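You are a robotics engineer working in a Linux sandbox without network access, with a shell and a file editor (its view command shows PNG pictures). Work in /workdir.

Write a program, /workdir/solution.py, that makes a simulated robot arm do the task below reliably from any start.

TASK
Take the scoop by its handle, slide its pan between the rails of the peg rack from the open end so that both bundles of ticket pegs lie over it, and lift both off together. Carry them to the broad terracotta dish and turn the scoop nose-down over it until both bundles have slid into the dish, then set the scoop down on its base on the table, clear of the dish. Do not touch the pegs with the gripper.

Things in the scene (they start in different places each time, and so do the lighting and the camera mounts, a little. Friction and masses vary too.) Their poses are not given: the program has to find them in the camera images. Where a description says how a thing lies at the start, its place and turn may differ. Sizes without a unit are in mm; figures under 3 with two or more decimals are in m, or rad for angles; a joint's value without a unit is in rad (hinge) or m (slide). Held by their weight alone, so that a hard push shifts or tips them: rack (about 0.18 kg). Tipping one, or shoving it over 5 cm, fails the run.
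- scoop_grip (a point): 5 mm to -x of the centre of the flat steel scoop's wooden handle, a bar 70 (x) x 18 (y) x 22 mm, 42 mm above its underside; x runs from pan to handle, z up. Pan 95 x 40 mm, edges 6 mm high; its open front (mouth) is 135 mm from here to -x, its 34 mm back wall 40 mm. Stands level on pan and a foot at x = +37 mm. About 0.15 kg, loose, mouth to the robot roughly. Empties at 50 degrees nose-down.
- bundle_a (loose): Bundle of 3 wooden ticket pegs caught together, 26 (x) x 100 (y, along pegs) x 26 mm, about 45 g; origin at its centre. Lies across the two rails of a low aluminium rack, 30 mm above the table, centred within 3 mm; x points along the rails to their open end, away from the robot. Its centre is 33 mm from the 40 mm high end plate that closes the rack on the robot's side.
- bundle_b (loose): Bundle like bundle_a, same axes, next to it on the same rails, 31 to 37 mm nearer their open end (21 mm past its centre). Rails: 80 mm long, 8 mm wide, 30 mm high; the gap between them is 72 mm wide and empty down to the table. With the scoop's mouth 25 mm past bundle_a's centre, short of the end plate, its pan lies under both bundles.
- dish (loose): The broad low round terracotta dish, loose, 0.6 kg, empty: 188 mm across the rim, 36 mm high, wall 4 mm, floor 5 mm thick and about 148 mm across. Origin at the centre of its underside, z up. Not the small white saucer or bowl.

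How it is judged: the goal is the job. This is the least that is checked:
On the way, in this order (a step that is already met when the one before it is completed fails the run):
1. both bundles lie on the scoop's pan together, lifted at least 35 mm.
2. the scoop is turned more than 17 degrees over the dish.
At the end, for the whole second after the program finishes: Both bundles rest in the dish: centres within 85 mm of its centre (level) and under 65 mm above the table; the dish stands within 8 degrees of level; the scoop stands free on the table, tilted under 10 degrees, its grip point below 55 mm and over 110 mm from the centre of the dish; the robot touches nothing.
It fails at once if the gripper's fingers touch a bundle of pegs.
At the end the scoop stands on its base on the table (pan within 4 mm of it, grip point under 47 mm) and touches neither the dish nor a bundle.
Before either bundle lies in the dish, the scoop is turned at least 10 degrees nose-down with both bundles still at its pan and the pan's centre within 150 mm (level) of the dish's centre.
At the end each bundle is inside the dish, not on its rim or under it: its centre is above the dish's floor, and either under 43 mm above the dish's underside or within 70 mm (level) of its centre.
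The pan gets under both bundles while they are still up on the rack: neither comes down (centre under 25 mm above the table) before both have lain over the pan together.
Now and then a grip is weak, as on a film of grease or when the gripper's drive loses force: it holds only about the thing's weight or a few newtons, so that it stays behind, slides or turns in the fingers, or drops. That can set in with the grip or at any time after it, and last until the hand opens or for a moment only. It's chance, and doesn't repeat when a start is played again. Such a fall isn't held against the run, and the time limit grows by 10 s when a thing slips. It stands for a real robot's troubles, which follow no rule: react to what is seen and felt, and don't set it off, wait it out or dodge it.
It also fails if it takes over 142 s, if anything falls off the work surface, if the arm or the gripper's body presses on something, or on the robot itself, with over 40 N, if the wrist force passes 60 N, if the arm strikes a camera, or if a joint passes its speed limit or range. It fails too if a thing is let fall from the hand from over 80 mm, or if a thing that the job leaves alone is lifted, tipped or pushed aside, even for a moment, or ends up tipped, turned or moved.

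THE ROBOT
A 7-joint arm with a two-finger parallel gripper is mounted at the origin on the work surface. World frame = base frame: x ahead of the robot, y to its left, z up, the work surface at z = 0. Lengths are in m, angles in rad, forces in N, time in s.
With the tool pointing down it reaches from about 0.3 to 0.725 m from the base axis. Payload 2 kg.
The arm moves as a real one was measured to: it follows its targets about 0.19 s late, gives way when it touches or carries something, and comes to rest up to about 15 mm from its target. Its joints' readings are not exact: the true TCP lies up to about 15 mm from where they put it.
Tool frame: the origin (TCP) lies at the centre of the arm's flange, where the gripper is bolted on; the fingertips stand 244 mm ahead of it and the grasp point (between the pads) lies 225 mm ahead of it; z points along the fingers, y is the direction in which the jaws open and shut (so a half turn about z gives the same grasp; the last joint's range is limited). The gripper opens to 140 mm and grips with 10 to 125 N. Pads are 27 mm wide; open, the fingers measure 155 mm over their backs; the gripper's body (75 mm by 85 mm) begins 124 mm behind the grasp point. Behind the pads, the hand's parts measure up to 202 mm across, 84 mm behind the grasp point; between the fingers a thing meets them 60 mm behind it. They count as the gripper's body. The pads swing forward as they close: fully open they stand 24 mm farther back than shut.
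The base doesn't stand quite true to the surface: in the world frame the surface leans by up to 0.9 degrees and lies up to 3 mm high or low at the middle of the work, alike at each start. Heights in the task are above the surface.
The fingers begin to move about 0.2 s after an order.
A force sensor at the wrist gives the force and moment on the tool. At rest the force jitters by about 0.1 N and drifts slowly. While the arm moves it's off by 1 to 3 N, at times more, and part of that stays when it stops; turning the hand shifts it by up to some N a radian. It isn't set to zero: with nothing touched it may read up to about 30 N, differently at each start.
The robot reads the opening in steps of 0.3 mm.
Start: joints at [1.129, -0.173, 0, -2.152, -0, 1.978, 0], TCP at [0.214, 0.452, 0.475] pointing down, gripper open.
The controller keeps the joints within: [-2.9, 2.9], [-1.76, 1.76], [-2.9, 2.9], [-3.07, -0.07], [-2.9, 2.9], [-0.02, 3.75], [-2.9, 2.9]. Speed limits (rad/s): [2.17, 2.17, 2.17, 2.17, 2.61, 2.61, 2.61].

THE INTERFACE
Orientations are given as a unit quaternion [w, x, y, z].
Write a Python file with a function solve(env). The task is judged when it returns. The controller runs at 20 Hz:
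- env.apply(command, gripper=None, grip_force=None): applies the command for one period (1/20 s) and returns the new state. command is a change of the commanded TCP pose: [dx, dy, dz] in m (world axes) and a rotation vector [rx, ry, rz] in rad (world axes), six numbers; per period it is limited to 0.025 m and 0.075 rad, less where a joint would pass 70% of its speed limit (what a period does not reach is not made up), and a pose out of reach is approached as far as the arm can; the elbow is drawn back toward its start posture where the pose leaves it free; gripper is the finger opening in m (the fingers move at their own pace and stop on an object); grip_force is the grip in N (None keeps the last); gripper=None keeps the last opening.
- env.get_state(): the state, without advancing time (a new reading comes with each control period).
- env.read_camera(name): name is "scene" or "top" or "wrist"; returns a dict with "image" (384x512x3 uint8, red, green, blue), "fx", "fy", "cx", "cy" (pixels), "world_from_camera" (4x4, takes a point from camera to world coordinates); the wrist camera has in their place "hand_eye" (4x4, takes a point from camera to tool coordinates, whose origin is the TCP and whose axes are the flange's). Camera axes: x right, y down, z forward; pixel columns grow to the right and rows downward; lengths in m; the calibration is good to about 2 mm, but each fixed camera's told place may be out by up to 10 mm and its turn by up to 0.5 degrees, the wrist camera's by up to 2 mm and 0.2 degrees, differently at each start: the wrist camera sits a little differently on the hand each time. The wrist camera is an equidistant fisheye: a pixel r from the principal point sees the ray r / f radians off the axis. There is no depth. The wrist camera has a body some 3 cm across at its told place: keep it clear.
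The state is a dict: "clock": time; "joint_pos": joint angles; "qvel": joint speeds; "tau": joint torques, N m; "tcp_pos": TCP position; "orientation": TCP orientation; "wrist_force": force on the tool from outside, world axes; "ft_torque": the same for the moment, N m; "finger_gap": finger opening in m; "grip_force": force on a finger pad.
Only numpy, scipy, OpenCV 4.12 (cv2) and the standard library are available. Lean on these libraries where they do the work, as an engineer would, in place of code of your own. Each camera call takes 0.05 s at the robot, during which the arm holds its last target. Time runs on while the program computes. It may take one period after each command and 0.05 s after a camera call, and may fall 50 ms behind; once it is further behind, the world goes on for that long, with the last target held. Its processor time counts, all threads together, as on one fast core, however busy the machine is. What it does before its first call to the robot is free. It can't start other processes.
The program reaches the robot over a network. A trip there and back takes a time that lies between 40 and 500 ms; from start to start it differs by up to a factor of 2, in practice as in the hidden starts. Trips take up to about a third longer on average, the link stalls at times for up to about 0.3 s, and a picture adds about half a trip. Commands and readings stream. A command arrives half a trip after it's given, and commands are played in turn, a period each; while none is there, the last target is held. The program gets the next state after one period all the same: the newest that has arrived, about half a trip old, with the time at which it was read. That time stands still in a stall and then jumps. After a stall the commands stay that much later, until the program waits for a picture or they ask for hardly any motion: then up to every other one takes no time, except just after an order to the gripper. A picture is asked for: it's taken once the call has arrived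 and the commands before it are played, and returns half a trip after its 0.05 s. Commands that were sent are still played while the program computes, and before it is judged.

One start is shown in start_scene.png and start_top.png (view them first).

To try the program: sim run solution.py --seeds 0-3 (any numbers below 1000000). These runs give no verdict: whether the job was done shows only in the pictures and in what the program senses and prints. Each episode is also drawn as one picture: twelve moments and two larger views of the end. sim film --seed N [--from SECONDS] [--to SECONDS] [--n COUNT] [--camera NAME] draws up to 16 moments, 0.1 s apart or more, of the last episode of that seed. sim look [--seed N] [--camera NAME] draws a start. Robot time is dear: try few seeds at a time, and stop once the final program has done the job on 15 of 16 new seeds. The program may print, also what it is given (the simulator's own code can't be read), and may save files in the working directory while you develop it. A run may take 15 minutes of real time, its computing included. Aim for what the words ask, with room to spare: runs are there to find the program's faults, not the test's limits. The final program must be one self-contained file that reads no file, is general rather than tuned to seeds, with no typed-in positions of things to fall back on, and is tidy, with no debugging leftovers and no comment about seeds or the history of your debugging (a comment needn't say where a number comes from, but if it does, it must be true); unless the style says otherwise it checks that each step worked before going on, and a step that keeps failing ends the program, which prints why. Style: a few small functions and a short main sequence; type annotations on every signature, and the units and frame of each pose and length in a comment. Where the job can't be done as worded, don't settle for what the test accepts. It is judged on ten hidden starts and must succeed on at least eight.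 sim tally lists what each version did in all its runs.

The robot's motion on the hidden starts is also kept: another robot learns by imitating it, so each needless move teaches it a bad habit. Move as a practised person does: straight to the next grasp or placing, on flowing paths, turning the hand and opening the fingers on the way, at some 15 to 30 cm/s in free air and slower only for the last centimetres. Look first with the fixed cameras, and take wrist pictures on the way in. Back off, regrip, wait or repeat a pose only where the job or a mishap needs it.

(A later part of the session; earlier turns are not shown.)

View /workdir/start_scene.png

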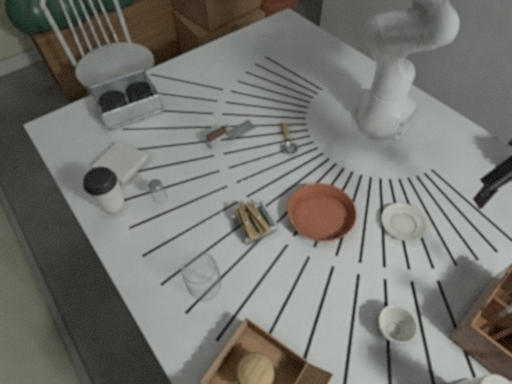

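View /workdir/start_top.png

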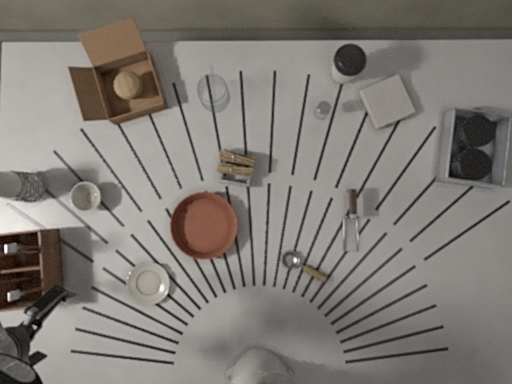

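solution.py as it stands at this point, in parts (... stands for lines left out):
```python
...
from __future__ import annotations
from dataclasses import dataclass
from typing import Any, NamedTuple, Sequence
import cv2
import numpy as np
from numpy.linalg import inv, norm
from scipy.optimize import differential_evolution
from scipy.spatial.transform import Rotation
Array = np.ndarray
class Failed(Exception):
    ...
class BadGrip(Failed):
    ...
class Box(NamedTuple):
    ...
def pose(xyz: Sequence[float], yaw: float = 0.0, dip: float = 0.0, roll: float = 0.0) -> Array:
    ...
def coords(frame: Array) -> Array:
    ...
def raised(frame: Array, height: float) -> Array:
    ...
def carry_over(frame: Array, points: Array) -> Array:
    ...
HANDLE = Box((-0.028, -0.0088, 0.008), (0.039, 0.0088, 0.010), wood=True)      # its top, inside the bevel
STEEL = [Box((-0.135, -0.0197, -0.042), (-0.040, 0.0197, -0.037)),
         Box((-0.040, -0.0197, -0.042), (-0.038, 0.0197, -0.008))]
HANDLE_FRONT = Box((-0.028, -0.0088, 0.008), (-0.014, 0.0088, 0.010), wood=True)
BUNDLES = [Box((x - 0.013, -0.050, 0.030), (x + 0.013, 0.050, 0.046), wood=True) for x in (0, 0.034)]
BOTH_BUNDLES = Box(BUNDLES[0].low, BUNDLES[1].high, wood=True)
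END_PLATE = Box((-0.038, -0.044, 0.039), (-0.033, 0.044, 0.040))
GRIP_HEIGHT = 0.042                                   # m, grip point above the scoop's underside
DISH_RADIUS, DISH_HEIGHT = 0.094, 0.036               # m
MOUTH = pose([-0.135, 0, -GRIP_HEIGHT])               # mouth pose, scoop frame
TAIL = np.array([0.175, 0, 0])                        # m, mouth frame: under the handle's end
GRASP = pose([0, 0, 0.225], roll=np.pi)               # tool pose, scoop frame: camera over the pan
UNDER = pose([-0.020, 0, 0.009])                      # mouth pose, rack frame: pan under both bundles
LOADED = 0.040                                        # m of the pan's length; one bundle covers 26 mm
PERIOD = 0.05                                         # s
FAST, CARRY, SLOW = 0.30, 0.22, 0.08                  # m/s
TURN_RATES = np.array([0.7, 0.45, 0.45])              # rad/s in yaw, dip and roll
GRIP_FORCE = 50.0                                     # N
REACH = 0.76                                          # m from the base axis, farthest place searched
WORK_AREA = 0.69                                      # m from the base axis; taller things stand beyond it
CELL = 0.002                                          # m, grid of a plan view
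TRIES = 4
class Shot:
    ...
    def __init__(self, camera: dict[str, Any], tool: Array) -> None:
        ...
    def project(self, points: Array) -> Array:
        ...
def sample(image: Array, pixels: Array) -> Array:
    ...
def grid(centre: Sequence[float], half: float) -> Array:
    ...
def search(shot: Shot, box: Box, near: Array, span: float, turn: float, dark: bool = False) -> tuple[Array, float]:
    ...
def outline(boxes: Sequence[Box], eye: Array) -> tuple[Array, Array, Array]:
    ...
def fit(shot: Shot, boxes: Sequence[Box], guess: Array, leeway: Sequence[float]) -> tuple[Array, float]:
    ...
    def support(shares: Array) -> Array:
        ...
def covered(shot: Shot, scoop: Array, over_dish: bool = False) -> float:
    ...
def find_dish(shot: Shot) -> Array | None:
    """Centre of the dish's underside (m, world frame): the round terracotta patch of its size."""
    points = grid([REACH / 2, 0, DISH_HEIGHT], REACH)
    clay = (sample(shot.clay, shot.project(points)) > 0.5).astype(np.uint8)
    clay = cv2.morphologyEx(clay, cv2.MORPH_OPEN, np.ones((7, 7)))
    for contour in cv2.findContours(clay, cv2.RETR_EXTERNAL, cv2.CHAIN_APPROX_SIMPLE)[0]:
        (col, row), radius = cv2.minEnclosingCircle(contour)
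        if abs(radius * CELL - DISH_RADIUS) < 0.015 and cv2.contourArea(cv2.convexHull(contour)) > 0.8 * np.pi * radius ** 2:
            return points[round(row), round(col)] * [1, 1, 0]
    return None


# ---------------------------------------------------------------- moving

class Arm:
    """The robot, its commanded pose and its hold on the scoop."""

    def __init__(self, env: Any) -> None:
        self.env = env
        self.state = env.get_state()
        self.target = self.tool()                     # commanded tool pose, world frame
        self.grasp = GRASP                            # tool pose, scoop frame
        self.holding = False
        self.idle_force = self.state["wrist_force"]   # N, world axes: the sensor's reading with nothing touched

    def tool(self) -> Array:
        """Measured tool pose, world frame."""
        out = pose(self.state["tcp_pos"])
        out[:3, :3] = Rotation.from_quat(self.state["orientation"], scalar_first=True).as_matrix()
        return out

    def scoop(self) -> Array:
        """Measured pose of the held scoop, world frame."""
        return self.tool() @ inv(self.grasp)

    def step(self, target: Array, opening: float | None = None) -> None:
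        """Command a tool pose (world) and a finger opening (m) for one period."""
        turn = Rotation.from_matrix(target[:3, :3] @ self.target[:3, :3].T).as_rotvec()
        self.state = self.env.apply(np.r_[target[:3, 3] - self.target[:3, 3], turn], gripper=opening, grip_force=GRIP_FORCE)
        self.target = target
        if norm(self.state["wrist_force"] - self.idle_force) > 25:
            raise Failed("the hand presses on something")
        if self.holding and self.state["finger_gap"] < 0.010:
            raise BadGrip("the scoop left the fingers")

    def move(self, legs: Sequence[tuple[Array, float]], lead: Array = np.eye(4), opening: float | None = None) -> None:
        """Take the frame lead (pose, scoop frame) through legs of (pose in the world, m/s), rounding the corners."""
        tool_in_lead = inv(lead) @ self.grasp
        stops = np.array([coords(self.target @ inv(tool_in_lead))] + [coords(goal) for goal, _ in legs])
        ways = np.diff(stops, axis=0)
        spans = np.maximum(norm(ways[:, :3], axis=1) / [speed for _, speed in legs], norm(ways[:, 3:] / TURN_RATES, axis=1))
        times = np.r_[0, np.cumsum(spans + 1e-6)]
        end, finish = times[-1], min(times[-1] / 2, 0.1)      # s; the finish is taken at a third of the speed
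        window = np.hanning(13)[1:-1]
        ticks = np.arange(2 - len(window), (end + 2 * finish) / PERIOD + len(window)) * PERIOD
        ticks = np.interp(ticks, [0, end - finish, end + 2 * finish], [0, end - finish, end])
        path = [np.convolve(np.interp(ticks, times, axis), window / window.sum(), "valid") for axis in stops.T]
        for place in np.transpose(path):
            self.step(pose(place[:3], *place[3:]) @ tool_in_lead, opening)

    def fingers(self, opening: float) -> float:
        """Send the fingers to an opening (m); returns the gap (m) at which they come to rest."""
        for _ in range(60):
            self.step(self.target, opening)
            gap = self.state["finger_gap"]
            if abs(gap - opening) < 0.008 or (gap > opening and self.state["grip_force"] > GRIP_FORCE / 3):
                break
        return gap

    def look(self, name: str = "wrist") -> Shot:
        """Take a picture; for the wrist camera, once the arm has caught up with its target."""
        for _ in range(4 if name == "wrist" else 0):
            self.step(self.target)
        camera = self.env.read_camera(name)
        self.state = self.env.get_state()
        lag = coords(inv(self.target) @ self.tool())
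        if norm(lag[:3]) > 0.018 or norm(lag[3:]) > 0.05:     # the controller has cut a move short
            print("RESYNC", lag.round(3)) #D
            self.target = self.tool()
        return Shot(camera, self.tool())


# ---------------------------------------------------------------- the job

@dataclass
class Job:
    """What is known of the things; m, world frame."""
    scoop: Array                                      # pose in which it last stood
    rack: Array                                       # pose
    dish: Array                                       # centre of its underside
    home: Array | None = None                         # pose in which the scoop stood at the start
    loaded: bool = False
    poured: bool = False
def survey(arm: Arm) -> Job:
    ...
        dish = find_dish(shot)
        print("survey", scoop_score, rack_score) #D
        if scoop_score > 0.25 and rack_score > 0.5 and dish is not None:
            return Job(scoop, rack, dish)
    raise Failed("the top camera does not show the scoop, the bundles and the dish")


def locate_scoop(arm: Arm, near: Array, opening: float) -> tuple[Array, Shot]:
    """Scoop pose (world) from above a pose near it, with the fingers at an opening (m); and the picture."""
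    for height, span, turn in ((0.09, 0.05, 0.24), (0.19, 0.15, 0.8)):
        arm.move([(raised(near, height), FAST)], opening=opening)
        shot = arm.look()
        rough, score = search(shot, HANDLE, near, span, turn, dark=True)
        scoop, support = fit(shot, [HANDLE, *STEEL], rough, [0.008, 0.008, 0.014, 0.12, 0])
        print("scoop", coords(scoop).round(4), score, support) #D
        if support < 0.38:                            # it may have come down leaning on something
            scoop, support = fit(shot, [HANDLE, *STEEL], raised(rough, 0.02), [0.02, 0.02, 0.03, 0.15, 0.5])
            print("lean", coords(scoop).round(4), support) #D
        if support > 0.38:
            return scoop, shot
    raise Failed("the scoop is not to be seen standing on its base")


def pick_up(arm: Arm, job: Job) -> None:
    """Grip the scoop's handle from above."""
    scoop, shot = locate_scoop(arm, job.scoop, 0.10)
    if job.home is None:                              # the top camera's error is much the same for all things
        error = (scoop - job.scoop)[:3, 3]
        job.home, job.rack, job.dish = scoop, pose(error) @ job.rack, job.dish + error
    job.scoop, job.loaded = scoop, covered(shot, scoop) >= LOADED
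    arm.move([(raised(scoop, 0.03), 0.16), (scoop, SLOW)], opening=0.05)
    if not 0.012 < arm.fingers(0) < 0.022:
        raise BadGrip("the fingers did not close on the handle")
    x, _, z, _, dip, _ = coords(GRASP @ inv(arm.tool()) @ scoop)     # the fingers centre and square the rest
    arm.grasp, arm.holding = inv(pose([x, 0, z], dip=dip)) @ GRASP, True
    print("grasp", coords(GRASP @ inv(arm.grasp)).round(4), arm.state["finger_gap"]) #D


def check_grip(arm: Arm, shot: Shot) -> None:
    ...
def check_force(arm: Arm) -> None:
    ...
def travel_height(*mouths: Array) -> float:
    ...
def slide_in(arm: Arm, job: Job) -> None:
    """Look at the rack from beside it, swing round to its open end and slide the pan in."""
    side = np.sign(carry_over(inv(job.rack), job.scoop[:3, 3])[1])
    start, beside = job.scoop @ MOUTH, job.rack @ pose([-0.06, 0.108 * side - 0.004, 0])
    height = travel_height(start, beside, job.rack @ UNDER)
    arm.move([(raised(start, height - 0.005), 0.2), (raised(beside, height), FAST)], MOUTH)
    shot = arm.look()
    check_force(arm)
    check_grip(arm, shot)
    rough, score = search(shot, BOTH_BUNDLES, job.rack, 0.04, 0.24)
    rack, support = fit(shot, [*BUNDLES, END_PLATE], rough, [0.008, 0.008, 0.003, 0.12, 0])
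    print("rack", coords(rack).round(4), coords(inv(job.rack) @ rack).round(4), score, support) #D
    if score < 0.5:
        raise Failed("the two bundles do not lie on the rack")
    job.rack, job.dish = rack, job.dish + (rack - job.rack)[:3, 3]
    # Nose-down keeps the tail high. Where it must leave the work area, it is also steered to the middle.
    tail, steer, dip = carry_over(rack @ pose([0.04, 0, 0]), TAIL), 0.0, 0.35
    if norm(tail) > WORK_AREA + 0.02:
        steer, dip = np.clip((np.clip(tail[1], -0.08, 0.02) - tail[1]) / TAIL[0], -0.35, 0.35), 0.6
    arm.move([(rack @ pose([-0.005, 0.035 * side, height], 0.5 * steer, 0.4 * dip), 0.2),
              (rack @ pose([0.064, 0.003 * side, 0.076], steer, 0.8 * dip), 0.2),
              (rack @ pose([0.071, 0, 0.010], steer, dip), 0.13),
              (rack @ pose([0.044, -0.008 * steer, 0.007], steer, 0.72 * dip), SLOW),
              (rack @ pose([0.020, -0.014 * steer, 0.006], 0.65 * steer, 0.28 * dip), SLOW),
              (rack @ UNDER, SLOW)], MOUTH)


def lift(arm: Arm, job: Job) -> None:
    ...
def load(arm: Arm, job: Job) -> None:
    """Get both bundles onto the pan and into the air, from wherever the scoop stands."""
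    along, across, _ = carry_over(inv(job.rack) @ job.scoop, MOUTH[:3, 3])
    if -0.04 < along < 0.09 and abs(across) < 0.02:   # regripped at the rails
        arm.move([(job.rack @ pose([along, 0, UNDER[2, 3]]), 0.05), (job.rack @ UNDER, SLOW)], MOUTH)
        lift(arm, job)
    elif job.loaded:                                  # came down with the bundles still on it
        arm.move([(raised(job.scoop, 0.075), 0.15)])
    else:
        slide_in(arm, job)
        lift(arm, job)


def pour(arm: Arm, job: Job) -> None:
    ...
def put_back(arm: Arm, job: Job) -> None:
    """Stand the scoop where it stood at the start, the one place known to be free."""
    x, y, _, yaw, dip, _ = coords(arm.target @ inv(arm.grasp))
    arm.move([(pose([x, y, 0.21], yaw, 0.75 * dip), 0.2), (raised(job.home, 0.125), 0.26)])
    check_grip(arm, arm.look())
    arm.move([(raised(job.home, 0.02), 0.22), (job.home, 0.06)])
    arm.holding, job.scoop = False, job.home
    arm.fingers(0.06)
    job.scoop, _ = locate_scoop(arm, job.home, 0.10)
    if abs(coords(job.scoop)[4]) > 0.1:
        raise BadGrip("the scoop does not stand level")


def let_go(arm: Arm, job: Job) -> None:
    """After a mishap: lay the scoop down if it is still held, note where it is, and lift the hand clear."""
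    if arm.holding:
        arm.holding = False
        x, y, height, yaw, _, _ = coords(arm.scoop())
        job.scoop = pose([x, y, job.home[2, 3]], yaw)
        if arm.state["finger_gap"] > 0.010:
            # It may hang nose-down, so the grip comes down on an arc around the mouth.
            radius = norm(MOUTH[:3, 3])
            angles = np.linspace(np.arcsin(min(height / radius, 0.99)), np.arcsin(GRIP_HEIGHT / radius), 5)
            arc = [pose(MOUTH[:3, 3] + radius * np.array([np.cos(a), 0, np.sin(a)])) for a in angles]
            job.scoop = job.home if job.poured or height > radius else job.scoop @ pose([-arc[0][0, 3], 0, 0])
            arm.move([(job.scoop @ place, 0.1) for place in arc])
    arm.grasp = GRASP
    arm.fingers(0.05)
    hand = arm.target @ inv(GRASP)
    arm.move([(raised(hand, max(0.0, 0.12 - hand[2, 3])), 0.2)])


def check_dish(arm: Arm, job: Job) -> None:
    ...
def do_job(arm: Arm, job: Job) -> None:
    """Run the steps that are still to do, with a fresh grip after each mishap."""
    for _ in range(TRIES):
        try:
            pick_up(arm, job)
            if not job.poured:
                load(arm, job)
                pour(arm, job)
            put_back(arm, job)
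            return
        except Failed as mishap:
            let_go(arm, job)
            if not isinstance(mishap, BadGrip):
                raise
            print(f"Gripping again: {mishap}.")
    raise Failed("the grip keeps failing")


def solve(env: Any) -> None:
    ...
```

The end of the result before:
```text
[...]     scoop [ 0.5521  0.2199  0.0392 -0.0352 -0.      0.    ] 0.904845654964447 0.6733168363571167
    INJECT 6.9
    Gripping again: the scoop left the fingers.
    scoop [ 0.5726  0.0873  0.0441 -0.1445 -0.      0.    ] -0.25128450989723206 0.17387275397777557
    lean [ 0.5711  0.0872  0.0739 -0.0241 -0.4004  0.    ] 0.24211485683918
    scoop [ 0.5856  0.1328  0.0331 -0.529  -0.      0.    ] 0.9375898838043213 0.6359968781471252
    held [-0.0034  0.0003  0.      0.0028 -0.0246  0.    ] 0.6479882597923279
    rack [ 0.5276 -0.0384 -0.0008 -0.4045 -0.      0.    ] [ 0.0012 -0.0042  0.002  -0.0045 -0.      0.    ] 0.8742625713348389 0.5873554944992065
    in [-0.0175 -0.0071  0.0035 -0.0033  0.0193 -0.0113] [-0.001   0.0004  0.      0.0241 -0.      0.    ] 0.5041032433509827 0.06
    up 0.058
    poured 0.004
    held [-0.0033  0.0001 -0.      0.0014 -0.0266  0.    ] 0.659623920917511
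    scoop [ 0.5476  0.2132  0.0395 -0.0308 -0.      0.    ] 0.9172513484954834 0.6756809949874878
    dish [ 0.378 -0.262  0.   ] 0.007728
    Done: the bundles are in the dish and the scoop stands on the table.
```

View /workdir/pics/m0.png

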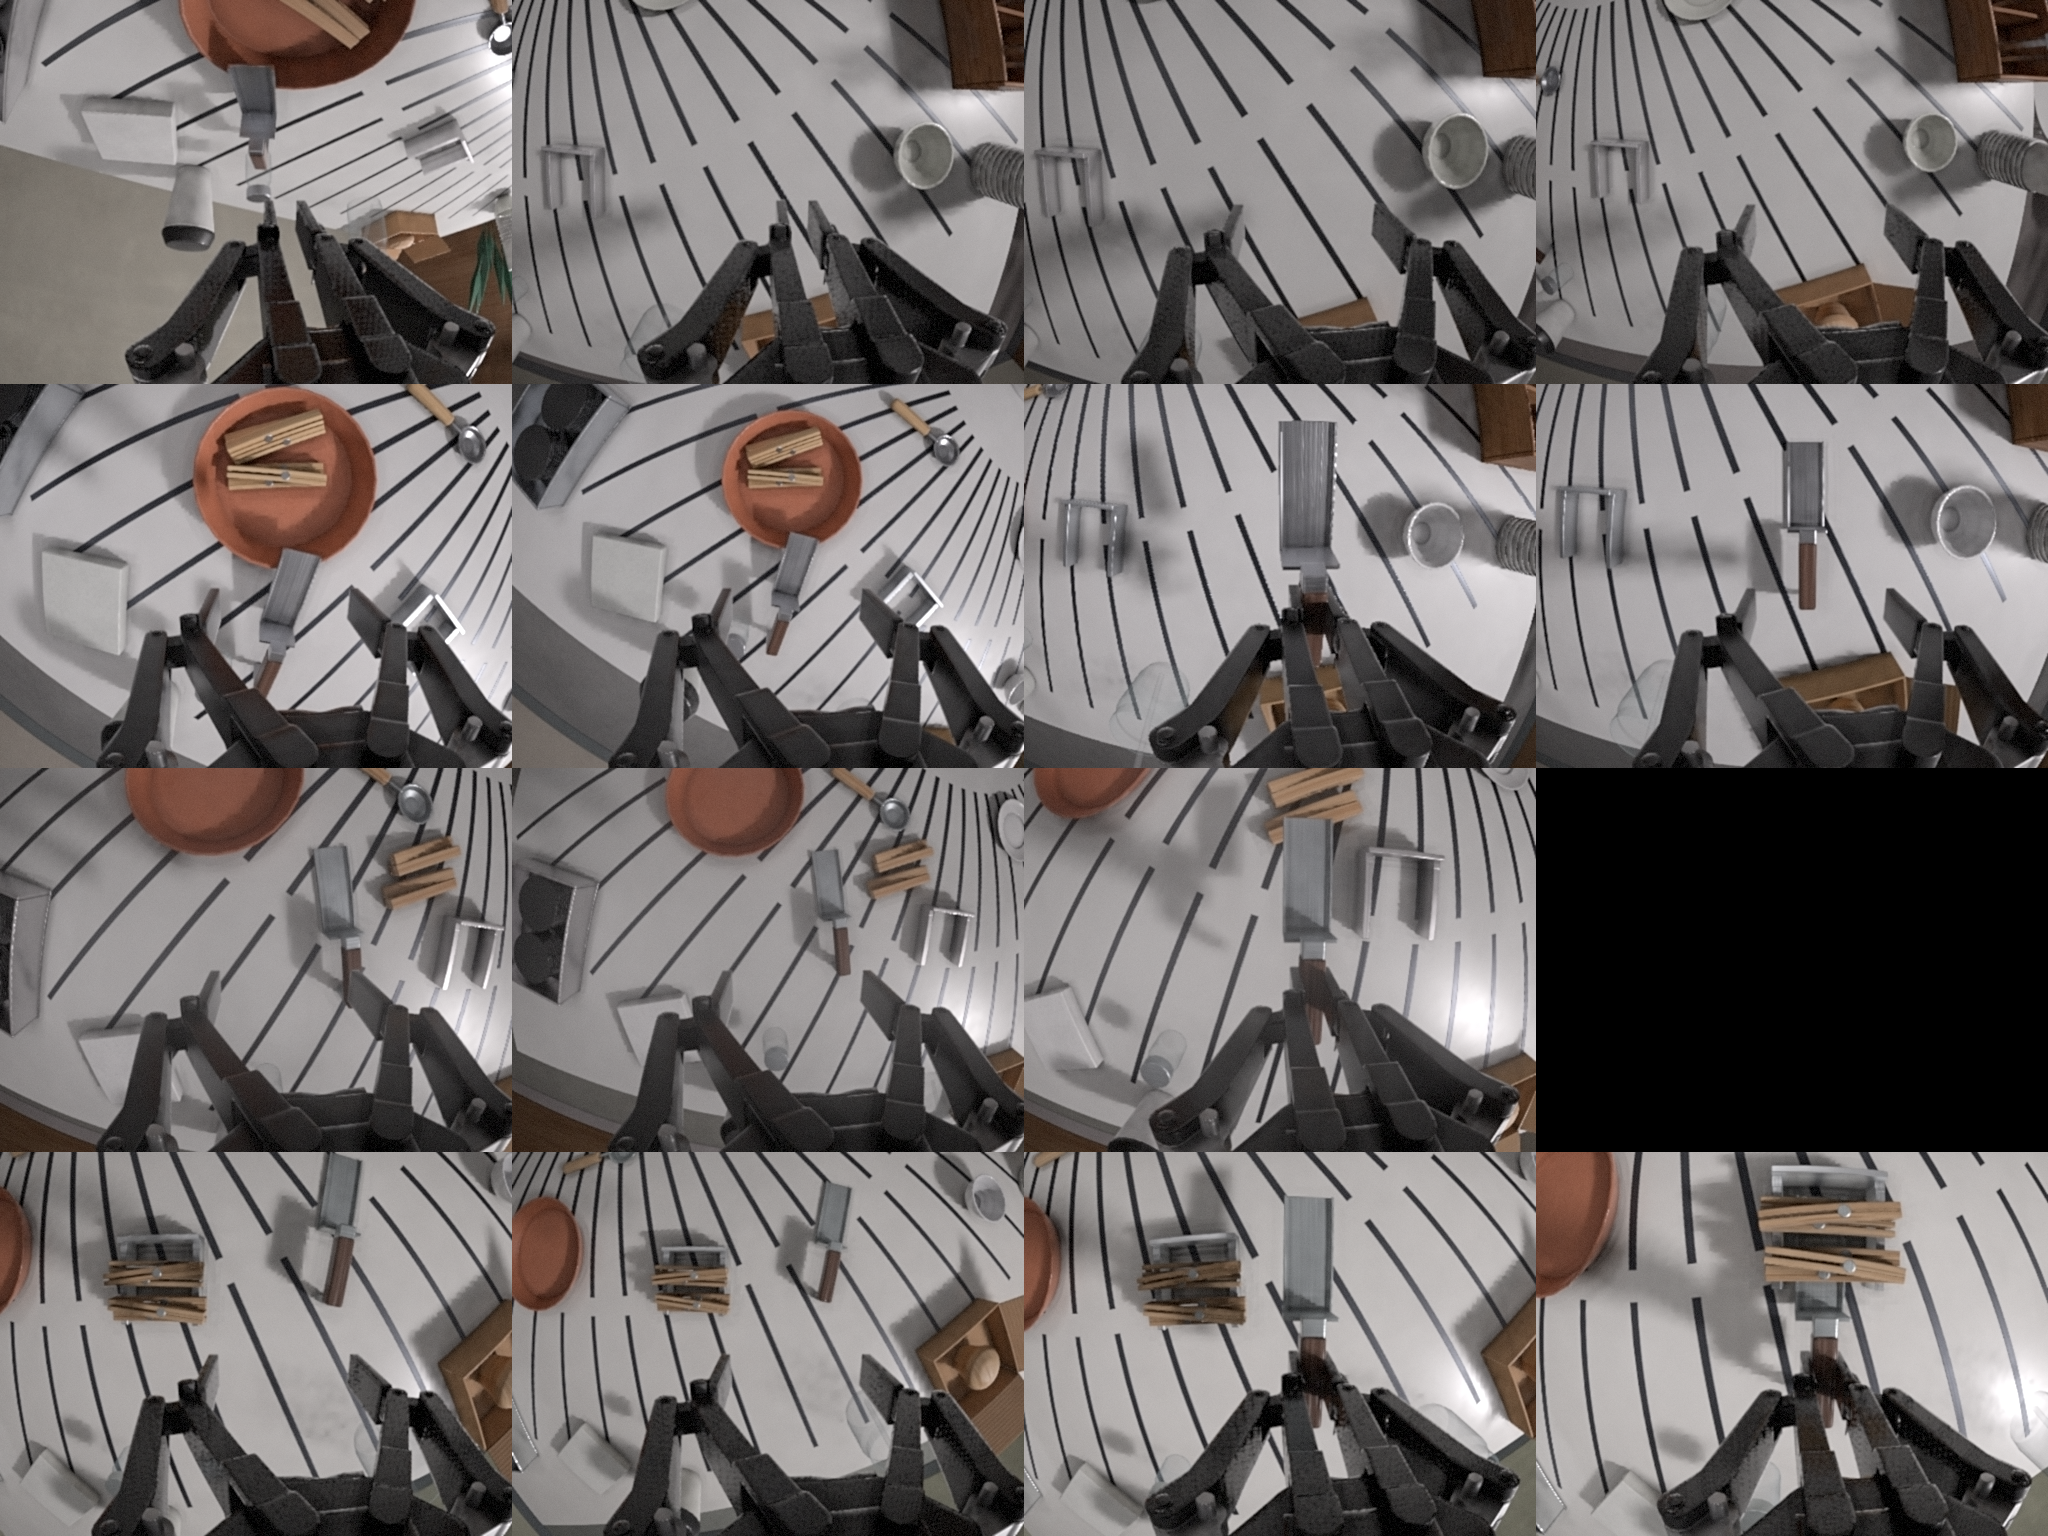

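```bash
cd /workdir; python3 - <<'E'
import re
s=open('solution.py').read()
a=s.index("        if support < 0.38:"); b=s.index("        if support > 0.38:")
s=s[:a]+s[b:]
s=s.replace('''        if support > 0.38:
            return scoop, shot''','''        if support > 0.38:
            return scoop''').replace("-> tuple[Array, Shot]:","-> Array:").replace("; and the picture.",".")
s=s.replace("scoop, shot = locate_scoop","scoop = locate_scoop").replace("    job.scoop, job.loaded = scoop, covered(shot, scoop) >= LOADED\n","    job.scoop = scoop\n").replace("    loaded: bool = False\n","")
a=s.index("def load("); b=s.index("def pour(")
s=s[:a]+s[b:]
s=s.replace('''    side = np.sign(carry_over(inv(job.rack), job.scoop[:3, 3])[1])
    start, beside = job.scoop @ MOUTH, job.rack @ pose([-0.06, 0.108 * side - 0.004, 0])
''','''    start = job.scoop @ MOUTH
    along, across, _ = carry_over(inv(job.rack), start[:3, 3])        # m, rack frame
    if -0.04 < along < 0.09 and abs(across) < 0.02:   # regripped in line with the rails
        arm.move([(job.rack @ pose([along, 0, UNDER[2, 3]]), 0.05), (job.rack @ UNDER, SLOW)], MOUTH)
        return
    side = np.sign(across)
    beside = job.rack @ pose([-0.06, 0.108 * side - 0.004, 0])
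''').replace("                load(arm, job)\n","                slide_in(arm, job)\n                lift(arm, job)\n")
a=s.index("    job.scoop, _ = locate_scoop"); b=s.index("def let_go")
s=s[:a]+"    locate_scoop(arm, job.home, 0.06)\n\n\n"+s[b:]
open('sol_dbg.py','w').write(s)
s=''.join(l for l in s.splitlines(True) if not l.rstrip().endswith('#D'))
open('solution.py','w').write(s)
E
cat solution.py
```

```text
"""Scoop two bundles of pegs off their rack and pour them into the terracotta dish.

Lengths are in m, angles in rad, forces in N. A pose is a 4x4 matrix, in the world frame
unless its comment names another. The frames of the things:
  scoop: origin at the grip point, x from pan to handle, z up
  mouth: the scoop's axes, origin on the underside of the pan's front edge
  rack:  origin on the table under bundle_a, x toward the rails' open end, z up
"""
from __future__ import annotations

from dataclasses import dataclass
from typing import Any, NamedTuple, Sequence

import cv2
import numpy as np
from numpy.linalg import inv, norm
from scipy.optimize import differential_evolution
from scipy.spatial.transform import Rotation

Array = np.ndarray


class Failed(Exception):
    """A step did not work."""


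class BadGrip(Failed):
    """A failure that a fresh grip on the scoop can mend."""


class Box(NamedTuple):
    """A part of a thing: opposite corners (m, the thing's frame), and whether it is wood."""
    low: tuple[float, float, float]
    high: tuple[float, float, float]
    wood: bool = False


def pose(xyz: Sequence[float], yaw: float = 0.0, dip: float = 0.0, roll: float = 0.0) -> Array:
    """Pose at xyz (m, parent frame); a positive dip lowers the -x end, the scoop's nose."""
    out = np.eye(4)
    out[:3, :3] = Rotation.from_euler("ZYX", [yaw, -dip, roll]).as_matrix()
    out[:3, 3] = xyz
    return out


def coords(frame: Array) -> Array:
    """x, y, z (m), yaw, dip and roll (rad) of a pose in its parent frame."""
    return np.r_[frame[:3, 3], Rotation.from_matrix(frame[:3, :3]).as_euler("ZYX") * [1, -1, 1]]


def raised(frame: Array, height: float) -> Array:
    """A pose (world) moved straight up by height (m)."""
    return pose([0, 0, height]) @ frame


def carry_over(frame: Array, points: Array) -> Array:
    """Points (m) given in a frame, expressed in its parent frame."""
    return points @ frame[:3, :3].T + frame[:3, 3]


# Shapes: m, scoop frame and rack frame.
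HANDLE = Box((-0.028, -0.0088, 0.008), (0.039, 0.0088, 0.010), wood=True)      # its top, inside the bevel
STEEL = [Box((-0.135, -0.0197, -0.042), (-0.040, 0.0197, -0.037)),
         Box((-0.040, -0.0197, -0.042), (-0.038, 0.0197, -0.008))]
HANDLE_FRONT = Box((-0.028, -0.0088, 0.008), (-0.014, 0.0088, 0.010), wood=True)
BUNDLES = [Box((x - 0.013, -0.050, 0.030), (x + 0.013, 0.050, 0.046), wood=True) for x in (0, 0.034)]
BOTH_BUNDLES = Box(BUNDLES[0].low, BUNDLES[1].high, wood=True)
END_PLATE = Box((-0.038, -0.044, 0.039), (-0.033, 0.044, 0.040))
GRIP_HEIGHT = 0.042                                   # m, grip point above the scoop's underside
DISH_RADIUS, DISH_HEIGHT = 0.094, 0.036               # m
MOUTH = pose([-0.135, 0, -GRIP_HEIGHT])               # mouth pose, scoop frame
TAIL = np.array([0.175, 0, 0])                        # m, mouth frame: under the handle's end
GRASP = pose([0, 0, 0.225], roll=np.pi)               # tool pose, scoop frame: camera over the pan
UNDER = pose([-0.020, 0, 0.009])                      # mouth pose, rack frame: pan under both bundles
LOADED = 0.040                                        # m of the pan's length; one bundle covers 26 mm

PERIOD = 0.05                                         # s
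FAST, CARRY, SLOW = 0.30, 0.22, 0.08                  # m/s
TURN_RATES = np.array([0.7, 0.45, 0.45])              # rad/s in yaw, dip and roll
GRIP_FORCE = 50.0                                     # N
REACH = 0.76                                          # m from the base axis, farthest place searched
WORK_AREA = 0.69                                      # m from the base axis; taller things stand beyond it
CELL = 0.002                                          # m, grid of a plan view
TRIES = 4


# ---------------------------------------------------------------- seeing

class Shot:
    """A picture and where it was taken from."""

    def __init__(self, camera: dict[str, Any], tool: Array) -> None:
        self.camera, self.tool = camera, tool         # tool: measured pose, world frame
        self.fisheye = "hand_eye" in camera
        self.eye = tool @ camera["hand_eye"] if self.fisheye else camera["world_from_camera"]
        log = np.log(cv2.GaussianBlur(camera["image"].astype(np.float32), (0, 0), 0.7) + 12)
        self.light = log[..., 1].copy()
        tint = log - self.light[..., None]
        tint -= np.median(tint[::4, ::4], axis=(0, 1))    # most of any view is the white table
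        self.warm = np.clip((tint[..., 0] - tint[..., 2]) / 0.25, 0, 1)    # wood or terracotta
        self.clay = self.warm * (tint[..., 0] > 0.63 * (tint[..., 0] - tint[..., 2]))    # redder than wood

    def project(self, points: Array) -> Array:
        """Pixels of points (m, world frame)."""
        x, y, z = np.moveaxis(carry_over(inv(self.eye), points), -1, 0)
        r = np.hypot(x, y) + 1e-9
        scale = np.arctan2(r, z) / r if self.fisheye else 1 / z
        c = self.camera
        return np.stack([c["fx"] * x * scale + c["cx"], c["fy"] * y * scale + c["cy"]], -1).astype(np.float32)


def sample(image: Array, pixels: Array) -> Array:
    """The image's values at a 2-D array of pixels."""
    return cv2.remap(image, pixels, None, cv2.INTER_LINEAR, borderMode=cv2.BORDER_REPLICATE)


def grid(centre: Sequence[float], half: float) -> Array:
    """A level square of points around centre; m, in the frame of centre."""
    steps = np.arange(-round(half / CELL), round(half / CELL) + 1) * CELL
    x, y = np.meshgrid(steps, steps, indexing="ij")
    return np.dstack([x, y, 0 * x]) + centre


def search(shot: Shot, box: Box, near: Array, span: float, turn: float, dark: bool = False) -> tuple[Array, float]:
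    """Pose (world) and score of a thing with a free-standing wooden box, within span (m) and turn of near."""
    margin = 0.07
    points = grid(near[:3, 3] + [0, 0, box.high[2]], span + margin)
    pixels = shot.project(points)
    warm, light = sample(shot.warm, pixels), sample(shot.light, pixels)
    warm = np.clip(2 * warm - 0.2, 0, 1)              # a glare leaves little of the colour
    cut = round(margin / CELL)
    places = points[cut:-cut, cut:-cut] - [0, 0, box.high[2]]
    in_reach = (norm(places[..., :2], axis=2) < REACH).astype(np.uint8)
    found = []
    for yaw in coords(near)[3] + np.linspace(-turn, turn, 2 * round(turn / 0.08) + 1):
        local = carry_over(pose([0, 0, 0], -yaw), grid([0, 0, 0], margin))[..., :2]
        gap = np.maximum(box.low[:2] - local, local - box.high[:2]).max(axis=2)
        inside, around = (np.float32(m / m.sum()) for m in (gap < 0, (gap > 0.005) & (gap < 0.022)))
        score = cv2.matchTemplate(warm, inside - 2 * around, cv2.TM_CCORR)
        if dark:
            score += np.minimum(cv2.matchTemplate(light, around - inside, cv2.TM_CCORR), 0.6) - 0.6
        _, best, _, (col, row) = cv2.minMaxLoc(score, in_reach)
        found.append((pose(places[row, col], yaw), best))
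    return max(found, key=lambda item: item[1])


def outline(boxes: Sequence[Box], eye: Array) -> tuple[Array, Array, Array]:
    """Level edges of the boxes' outlines as seen from eye: points, outward normals, wood flags (m, thing's frame)."""
    rows = []
    for box in boxes:
        corners = np.array([box.low, box.high])
        for along, across, side in ((0, 1, 0), (0, 1, 1), (1, 0, 0), (1, 0, 1)):
            sign = 2 * side - 1
            face_seen = sign * (eye[across] - corners[side, across]) > 0
            for place in np.arange(box.low[along] + 0.002, box.high[along] - 0.001, 0.002 if along else 0.003):
                row = np.zeros(7)
                row[[along, across, 2]] = place, corners[side, across], corners[0 if face_seen else 1, 2]
                row[[3 + across, 6]] = sign, box.wood
                rows.append(row)
    rows = np.array(rows)
    for box in boxes:
        hits = (np.array([box.low, box.high])[:, None] - eye) / (rows[:, :3] + 0.0005 * rows[:, 3:6] - eye)
        enter, leave = hits.min(axis=0).max(axis=1), hits.max(axis=0).min(axis=1)
        rows = rows[(enter > leave) | (enter > 1)]
    return rows[:, :3], rows[:, 3:6], rows[:, 6] > 0


def fit(shot: Shot, boxes: Sequence[Box], guess: Array, leeway: Sequence[float]) -> tuple[Array, float]:
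    """Pose (world) that lays the boxes' outline on the picture's edges, and its support (0 to 1).

    leeway: how far x, y, z (m), yaw and dip may differ from the guess, in the guess's frame.
    """
    points, normals, wood = outline(boxes, carry_over(inv(guess), shot.eye[:3, 3]))
    outward = shot.project(carry_over(guess, points + 0.001 * normals)) - shot.project(carry_over(guess, points))
    outward /= norm(outward, axis=1, keepdims=True)

    def support(shares: Array) -> Array:
        shifts = shares.T * leeway
        turns = Rotation.from_euler("ZY", shifts[:, 3:] * [1, -1]).as_matrix()
        pixels = shot.project(carry_over(guess, points @ turns.transpose(0, 2, 1) + shifts[:, None, :3]))
        colour = sample(shot.warm, pixels - 1.2 * outward) - sample(shot.warm, pixels + 1.2 * outward)
        shade = np.abs(sample(shot.light, pixels - outward) - sample(shot.light, pixels + outward))
        return np.where(wood, 1.3 * colour, shade / (shade + 0.1)).mean(axis=1)

    best = differential_evolution(lambda shares: 0.02 * (shares ** 2).sum(axis=0) - support(shares), [(-1, 1)] * 5,
                                  x0=np.zeros(5), popsize=12, maxiter=45, tol=0, polish=False,
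                                  vectorized=True, updating="deferred", rng=0).x
    shift = best * leeway
    return guess @ pose(shift[:3], *shift[3:]), float(support(best[:, None])[0])


def covered(shot: Shot, scoop: Array, over_dish: bool = False) -> float:
    """How much (m) of the pan of a scoop (pose, world) bundles cover; pegs well below it look too short to count."""
    colour = shot.warm - shot.clay if over_dish else shot.warm
    points = grid([-0.088, 0, -0.020], 0.070)         # scoop frame, at the height of the pegs
    points = points[np.abs(points[:, 0, 0] + 0.088) < 0.050]
    wood = (sample(colour, shot.project(carry_over(scoop, points))) > 0.5).astype(np.uint8)
    wood, across = cv2.morphologyEx(wood, cv2.MORPH_OPEN, np.ones((2, 2))), points[0, :, 1]
    nearby = cv2.dilate(wood, np.ones((11, 1))) > 0   # lets the pegs lie askew
    length = np.where(nearby, across, -1).max(axis=1) - np.where(nearby, across, 1).min(axis=1)
    over_pan = wood[:, np.abs(across) < 0.018].mean(axis=1) > 0.4
    return CELL * np.count_nonzero(over_pan & (length > 0.092))


def find_dish(shot: Shot) -> Array | None:
    """Centre of the dish's underside (m, world frame): the round terracotta patch of its size."""
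    points = grid([REACH / 2, 0, DISH_HEIGHT], REACH)
    clay = (sample(shot.clay, shot.project(points)) > 0.5).astype(np.uint8)
    clay = cv2.morphologyEx(clay, cv2.MORPH_OPEN, np.ones((7, 7)))
    for contour in cv2.findContours(clay, cv2.RETR_EXTERNAL, cv2.CHAIN_APPROX_SIMPLE)[0]:
        (col, row), radius = cv2.minEnclosingCircle(contour)
        if abs(radius * CELL - DISH_RADIUS) < 0.015 and cv2.contourArea(cv2.convexHull(contour)) > 0.8 * np.pi * radius ** 2:
            return points[round(row), round(col)] * [1, 1, 0]
    return None


# ---------------------------------------------------------------- moving

class Arm:
    """The robot, its commanded pose and its hold on the scoop."""

    def __init__(self, env: Any) -> None:
        self.env = env
        self.state = env.get_state()
        self.target = self.tool()                     # commanded tool pose, world frame
        self.grasp = GRASP                            # tool pose, scoop frame
        self.holding = False
        self.idle_force = self.state["wrist_force"]   # N, world axes: the sensor's reading with nothing touched

    def tool(self) -> Array:
        """Measured tool pose, world frame."""
        out = pose(self.state["tcp_pos"])
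        out[:3, :3] = Rotation.from_quat(self.state["orientation"], scalar_first=True).as_matrix()
        return out

    def scoop(self) -> Array:
        """Measured pose of the held scoop, world frame."""
        return self.tool() @ inv(self.grasp)

    def step(self, target: Array, opening: float | None = None) -> None:
        """Command a tool pose (world) and a finger opening (m) for one period."""
        turn = Rotation.from_matrix(target[:3, :3] @ self.target[:3, :3].T).as_rotvec()
        self.state = self.env.apply(np.r_[target[:3, 3] - self.target[:3, 3], turn], gripper=opening, grip_force=GRIP_FORCE)
        self.target = target
        if norm(self.state["wrist_force"] - self.idle_force) > 25:
            raise Failed("the hand presses on something")
        if self.holding and self.state["finger_gap"] < 0.010:
            raise BadGrip("the scoop left the fingers")

    def move(self, legs: Sequence[tuple[Array, float]], lead: Array = np.eye(4), opening: float | None = None) -> None:
        """Take the frame lead (pose, scoop frame) through legs of (pose in the world, m/s), rounding the corners."""
        tool_in_lead = inv(lead) @ self.grasp
        stops = np.array([coords(self.target @ inv(tool_in_lead))] + [coords(goal) for goal, _ in legs])
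        ways = np.diff(stops, axis=0)
        spans = np.maximum(norm(ways[:, :3], axis=1) / [speed for _, speed in legs], norm(ways[:, 3:] / TURN_RATES, axis=1))
        times = np.r_[0, np.cumsum(spans + 1e-6)]
        end, finish = times[-1], min(times[-1] / 2, 0.1)      # s; the finish is taken at a third of the speed
        window = np.hanning(13)[1:-1]
        ticks = np.arange(2 - len(window), (end + 2 * finish) / PERIOD + len(window)) * PERIOD
        ticks = np.interp(ticks, [0, end - finish, end + 2 * finish], [0, end - finish, end])
        path = [np.convolve(np.interp(ticks, times, axis), window / window.sum(), "valid") for axis in stops.T]
        for place in np.transpose(path):
            self.step(pose(place[:3], *place[3:]) @ tool_in_lead, opening)

    def fingers(self, opening: float) -> float:
        """Send the fingers to an opening (m); returns the gap (m) at which they come to rest."""
        for _ in range(60):
            self.step(self.target, opening)
            gap = self.state["finger_gap"]
            if abs(gap - opening) < 0.008 or (gap > opening and self.state["grip_force"] > GRIP_FORCE / 3):
                break
        return gap

    def look(self, name: str = "wrist") -> Shot:
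        """Take a picture; for the wrist camera, once the arm has caught up with its target."""
        for _ in range(4 if name == "wrist" else 0):
            self.step(self.target)
        camera = self.env.read_camera(name)
        self.state = self.env.get_state()
        lag = coords(inv(self.target) @ self.tool())
        if norm(lag[:3]) > 0.018 or norm(lag[3:]) > 0.05:     # the controller has cut a move short
            self.target = self.tool()
        return Shot(camera, self.tool())


# ---------------------------------------------------------------- the job

@dataclass
class Job:
    """What is known of the things; m, world frame."""
    scoop: Array                                      # pose in which it last stood
    rack: Array                                       # pose
    dish: Array                                       # centre of its underside
    home: Array | None = None                         # pose in which the scoop stood at the start
    poured: bool = False


def survey(arm: Arm) -> Job:
    """Find the things roughly with the top camera."""
    for _ in range(TRIES):
        shot = arm.look("top")
        scoop, scoop_score = search(shot, HANDLE, pose([REACH / 2, 0, GRIP_HEIGHT]), 0.5, 0.48, dark=True)
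        rack, rack_score = search(shot, BOTH_BUNDLES, pose([REACH / 2, 0, 0]), 0.4, 0.48)
        dish = find_dish(shot)
        if scoop_score > 0.25 and rack_score > 0.5 and dish is not None:
            return Job(scoop, rack, dish)
    raise Failed("the top camera does not show the scoop, the bundles and the dish")


def locate_scoop(arm: Arm, near: Array, opening: float) -> Array:
    """Scoop pose (world) from above a pose near it, with the fingers at an opening (m)."""
    for height, span, turn in ((0.09, 0.05, 0.24), (0.19, 0.15, 0.8)):
        arm.move([(raised(near, height), FAST)], opening=opening)
        shot = arm.look()
        rough, score = search(shot, HANDLE, near, span, turn, dark=True)
        scoop, support = fit(shot, [HANDLE, *STEEL], rough, [0.008, 0.008, 0.014, 0.12, 0])
        if support > 0.38:
            return scoop
    raise Failed("the scoop is not to be seen standing on its base")


def pick_up(arm: Arm, job: Job) -> None:
    """Grip the scoop's handle from above."""
    scoop = locate_scoop(arm, job.scoop, 0.10)
    if job.home is None:                              # the top camera's error is much the same for all things
        error = (scoop - job.scoop)[:3, 3]
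        job.home, job.rack, job.dish = scoop, pose(error) @ job.rack, job.dish + error
    job.scoop = scoop
    arm.move([(raised(scoop, 0.03), 0.16), (scoop, SLOW)], opening=0.05)
    if not 0.012 < arm.fingers(0) < 0.022:
        raise BadGrip("the fingers did not close on the handle")
    x, _, z, _, dip, _ = coords(GRASP @ inv(arm.tool()) @ scoop)     # the fingers centre and square the rest
    arm.grasp, arm.holding = inv(pose([x, 0, z], dip=dip)) @ GRASP, True


def check_grip(arm: Arm, shot: Shot) -> None:
    """Make sure that the empty scoop still sits in the fingers about as it was gripped; allow for a slight turn."""
    seen, support = fit(shot, [HANDLE_FRONT, *STEEL], arm.scoop(), [0.010, 0.004, 0, 0.03, 0.4])
    dip = coords(inv(arm.scoop()) @ seen)[4]
    if support < 0.42 or abs(dip) > 0.14:
        raise BadGrip("the scoop has turned in the fingers")
    if dip > 0.04:
        arm.grasp = pose([0, 0, 0], dip=-dip) @ arm.grasp


def check_force(arm: Arm) -> None:
    """Make sure that the fingers still press hard enough for a loaded scoop."""
    if arm.state["grip_force"] < 0.75 * GRIP_FORCE:
        raise BadGrip("the fingers have lost their force")


def travel_height(*mouths: Array) -> float:
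    """Height (m) of the pan on a level way between mouth poses (world): more if the tail leaves the work area."""
    outside = any(norm(carry_over(mouth, TAIL)[:2]) > WORK_AREA for mouth in mouths)
    return 0.130 if outside else 0.078


def slide_in(arm: Arm, job: Job) -> None:
    """Look at the rack from beside it, swing round to its open end and slide the pan in."""
    start = job.scoop @ MOUTH
    along, across, _ = carry_over(inv(job.rack), start[:3, 3])        # m, rack frame
    if -0.04 < along < 0.09 and abs(across) < 0.02:   # regripped in line with the rails
        arm.move([(job.rack @ pose([along, 0, UNDER[2, 3]]), 0.05), (job.rack @ UNDER, SLOW)], MOUTH)
        return
    side = np.sign(across)
    beside = job.rack @ pose([-0.06, 0.108 * side - 0.004, 0])
    height = travel_height(start, beside, job.rack @ UNDER)
    arm.move([(raised(start, height - 0.005), 0.2), (raised(beside, height), FAST)], MOUTH)
    shot = arm.look()
    check_force(arm)
    check_grip(arm, shot)
    rough, score = search(shot, BOTH_BUNDLES, job.rack, 0.04, 0.24)
    rack, support = fit(shot, [*BUNDLES, END_PLATE], rough, [0.008, 0.008, 0.003, 0.12, 0])
    if score < 0.5:
        raise Failed("the two bundles do not lie on the rack")
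    job.rack, job.dish = rack, job.dish + (rack - job.rack)[:3, 3]
    # Nose-down keeps the tail high. Where it must leave the work area, it is also steered to the middle.
    tail, steer, dip = carry_over(rack @ pose([0.04, 0, 0]), TAIL), 0.0, 0.35
    if norm(tail) > WORK_AREA + 0.02:
        steer, dip = np.clip((np.clip(tail[1], -0.08, 0.02) - tail[1]) / TAIL[0], -0.35, 0.35), 0.6
    arm.move([(rack @ pose([-0.005, 0.035 * side, height], 0.5 * steer, 0.4 * dip), 0.2),
              (rack @ pose([0.064, 0.003 * side, 0.076], steer, 0.8 * dip), 0.2),
              (rack @ pose([0.071, 0, 0.010], steer, dip), 0.13),
              (rack @ pose([0.044, -0.008 * steer, 0.007], steer, 0.72 * dip), SLOW),
              (rack @ pose([0.020, -0.014 * steer, 0.006], 0.65 * steer, 0.28 * dip), SLOW),
              (rack @ UNDER, SLOW)], MOUTH)


def lift(arm: Arm, job: Job) -> None:
    """Make sure that both bundles lie over the pan, and raise them off the rails."""
    for _ in range(TRIES):
        shot = arm.look()
        check_force(arm)
        rack, support = fit(shot, [*BUNDLES, END_PLATE], job.rack, [0.012, 0.012, 0, 0.08, 0])
        job.rack = rack if support > 0.35 else job.rack
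        miss = (job.rack @ UNDER - arm.scoop() @ MOUTH)[:3, 3] * [1, 1, 0]
        mouth = pose(miss) @ arm.target @ inv(arm.grasp) @ MOUTH
        if norm(miss) < 0.012 and covered(shot, arm.scoop()) >= LOADED:
            break
        arm.move([(mouth, SLOW)], MOUTH)
    else:
        raise Failed("the pan does not get under both bundles")
    top = pose(mouth[:3, 3] + [0, 0, 0.064], coords(mouth)[3], dip=-0.04)
    arm.move([(raised(mouth, 0.005), 0.06), (raised(mouth, 0.025), SLOW), (top, 0.15)], MOUTH)
    cover = covered(arm.look(), arm.scoop())
    if cover < LOADED:
        raise BadGrip("the bundles did not come up with the pan")


def pour(arm: Arm, job: Job) -> None:
    """Carry the bundles to the dish and tip them in."""
    # The scoop comes in askew, so that its tail stays within reach and the leaning hand off the base.
    bearing, distance = np.arctan2(job.dish[1], job.dish[0]), norm(job.dish[:2])
    tail_in_reach = (WORK_AREA ** 2 - distance ** 2 - 0.2 ** 2) / (2 * 0.2 * distance)
    hand_off_base = (distance ** 2 + 0.2 ** 2 - 0.41 ** 2) / (2 * 0.2 * distance)
    askew = np.arccos(np.clip(min(tail_in_reach, hand_off_base), -0.2, 1))
    over = pose(job.dish, bearing - np.sign(job.dish[1] - job.rack[1, 3]) * askew)
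    mouth = arm.target @ inv(arm.grasp) @ MOUTH
    arrival = over @ pose([0.035, 0, 0], dip=-0.03)
    height = travel_height(mouth, arrival)
    arm.move([(raised(mouth @ pose([-0.025, 0, 0]), height + 0.005 - mouth[2, 3]), 0.15), (raised(arrival, height), CARRY),
              (over @ pose([0.033, 0, 0.052], dip=0.3), 0.12), (over @ pose([0.033, 0, 0.044], dip=0.9), SLOW)], MOUTH)
    job.poured = True
    for _ in range(TRIES):
        cover = covered(arm.look(), arm.scoop(), over_dish=True)
        if cover < 0.018:
            return
        arm.move([(over @ pose([0.045, 0, 0.060], dip=1.05), SLOW)], MOUTH)
    raise Failed("a bundle stays on the pan")


def put_back(arm: Arm, job: Job) -> None:
    """Stand the scoop where it stood at the start, the one place known to be free."""
    x, y, _, yaw, dip, _ = coords(arm.target @ inv(arm.grasp))
    arm.move([(pose([x, y, 0.21], yaw, 0.75 * dip), 0.2), (raised(job.home, 0.125), 0.26)])
    check_grip(arm, arm.look())
    arm.move([(raised(job.home, 0.02), 0.22), (job.home, 0.06)])
    arm.holding, job.scoop = False, job.home
    arm.fingers(0.06)
    locate_scoop(arm, job.home, 0.06)


def let_go(arm: Arm, job: Job) -> None:
    """After a mishap: lay the scoop down if it is still held, note where it is, and lift the hand clear."""
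    if arm.holding:
        arm.holding = False
        x, y, height, yaw, _, _ = coords(arm.scoop())
        job.scoop = pose([x, y, job.home[2, 3]], yaw)
        if arm.state["finger_gap"] > 0.010:
            # It may hang nose-down, so the grip comes down on an arc around the mouth.
            radius = norm(MOUTH[:3, 3])
            angles = np.linspace(np.arcsin(min(height / radius, 0.99)), np.arcsin(GRIP_HEIGHT / radius), 5)
            arc = [pose(MOUTH[:3, 3] + radius * np.array([np.cos(a), 0, np.sin(a)])) for a in angles]
            job.scoop = job.home if job.poured or height > radius else job.scoop @ pose([-arc[0][0, 3], 0, 0])
            arm.move([(job.scoop @ place, 0.1) for place in arc])
    arm.grasp = GRASP
    arm.fingers(0.05)
    hand = arm.target @ inv(GRASP)
    arm.move([(raised(hand, max(0.0, 0.12 - hand[2, 3])), 0.2)])


def check_dish(arm: Arm, job: Job) -> None:
    """Make sure that the top camera shows more wood in the dish than one bundle has."""
    shot = arm.look("top")
    centre = find_dish(shot)
    points = grid((job.dish if centre is None else centre) + [0, 0, 0.02], DISH_RADIUS)
    inside = norm(points - points.mean(axis=(0, 1)), axis=2) < 0.9 * DISH_RADIUS
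    area = np.count_nonzero(sample(shot.warm - shot.clay, shot.project(points))[inside] > 0.5) * CELL ** 2
    if area < 1.2 * 0.026 * 0.100:
        raise Failed("the dish does not show two bundles")


def do_job(arm: Arm, job: Job) -> None:
    """Run the steps that are still to do, with a fresh grip after each mishap."""
    for _ in range(TRIES):
        try:
            pick_up(arm, job)
            if not job.poured:
                slide_in(arm, job)
                lift(arm, job)
                pour(arm, job)
            put_back(arm, job)
            return
        except Failed as mishap:
            let_go(arm, job)
            if not isinstance(mishap, BadGrip):
                raise
            print(f"Gripping again: {mishap}.")
    raise Failed("the grip keeps failing")


def solve(env: Any) -> None:
    """Do the task, or print why not."""
    arm = Arm(env)
    try:
        job = survey(arm)
        do_job(arm, job)
        check_dish(arm, job)
        print("Done: the bundles are in the dish and the scoop stands on the table.")
    except Failed as reason:
        print(f"Stopped: {reason}.")
```

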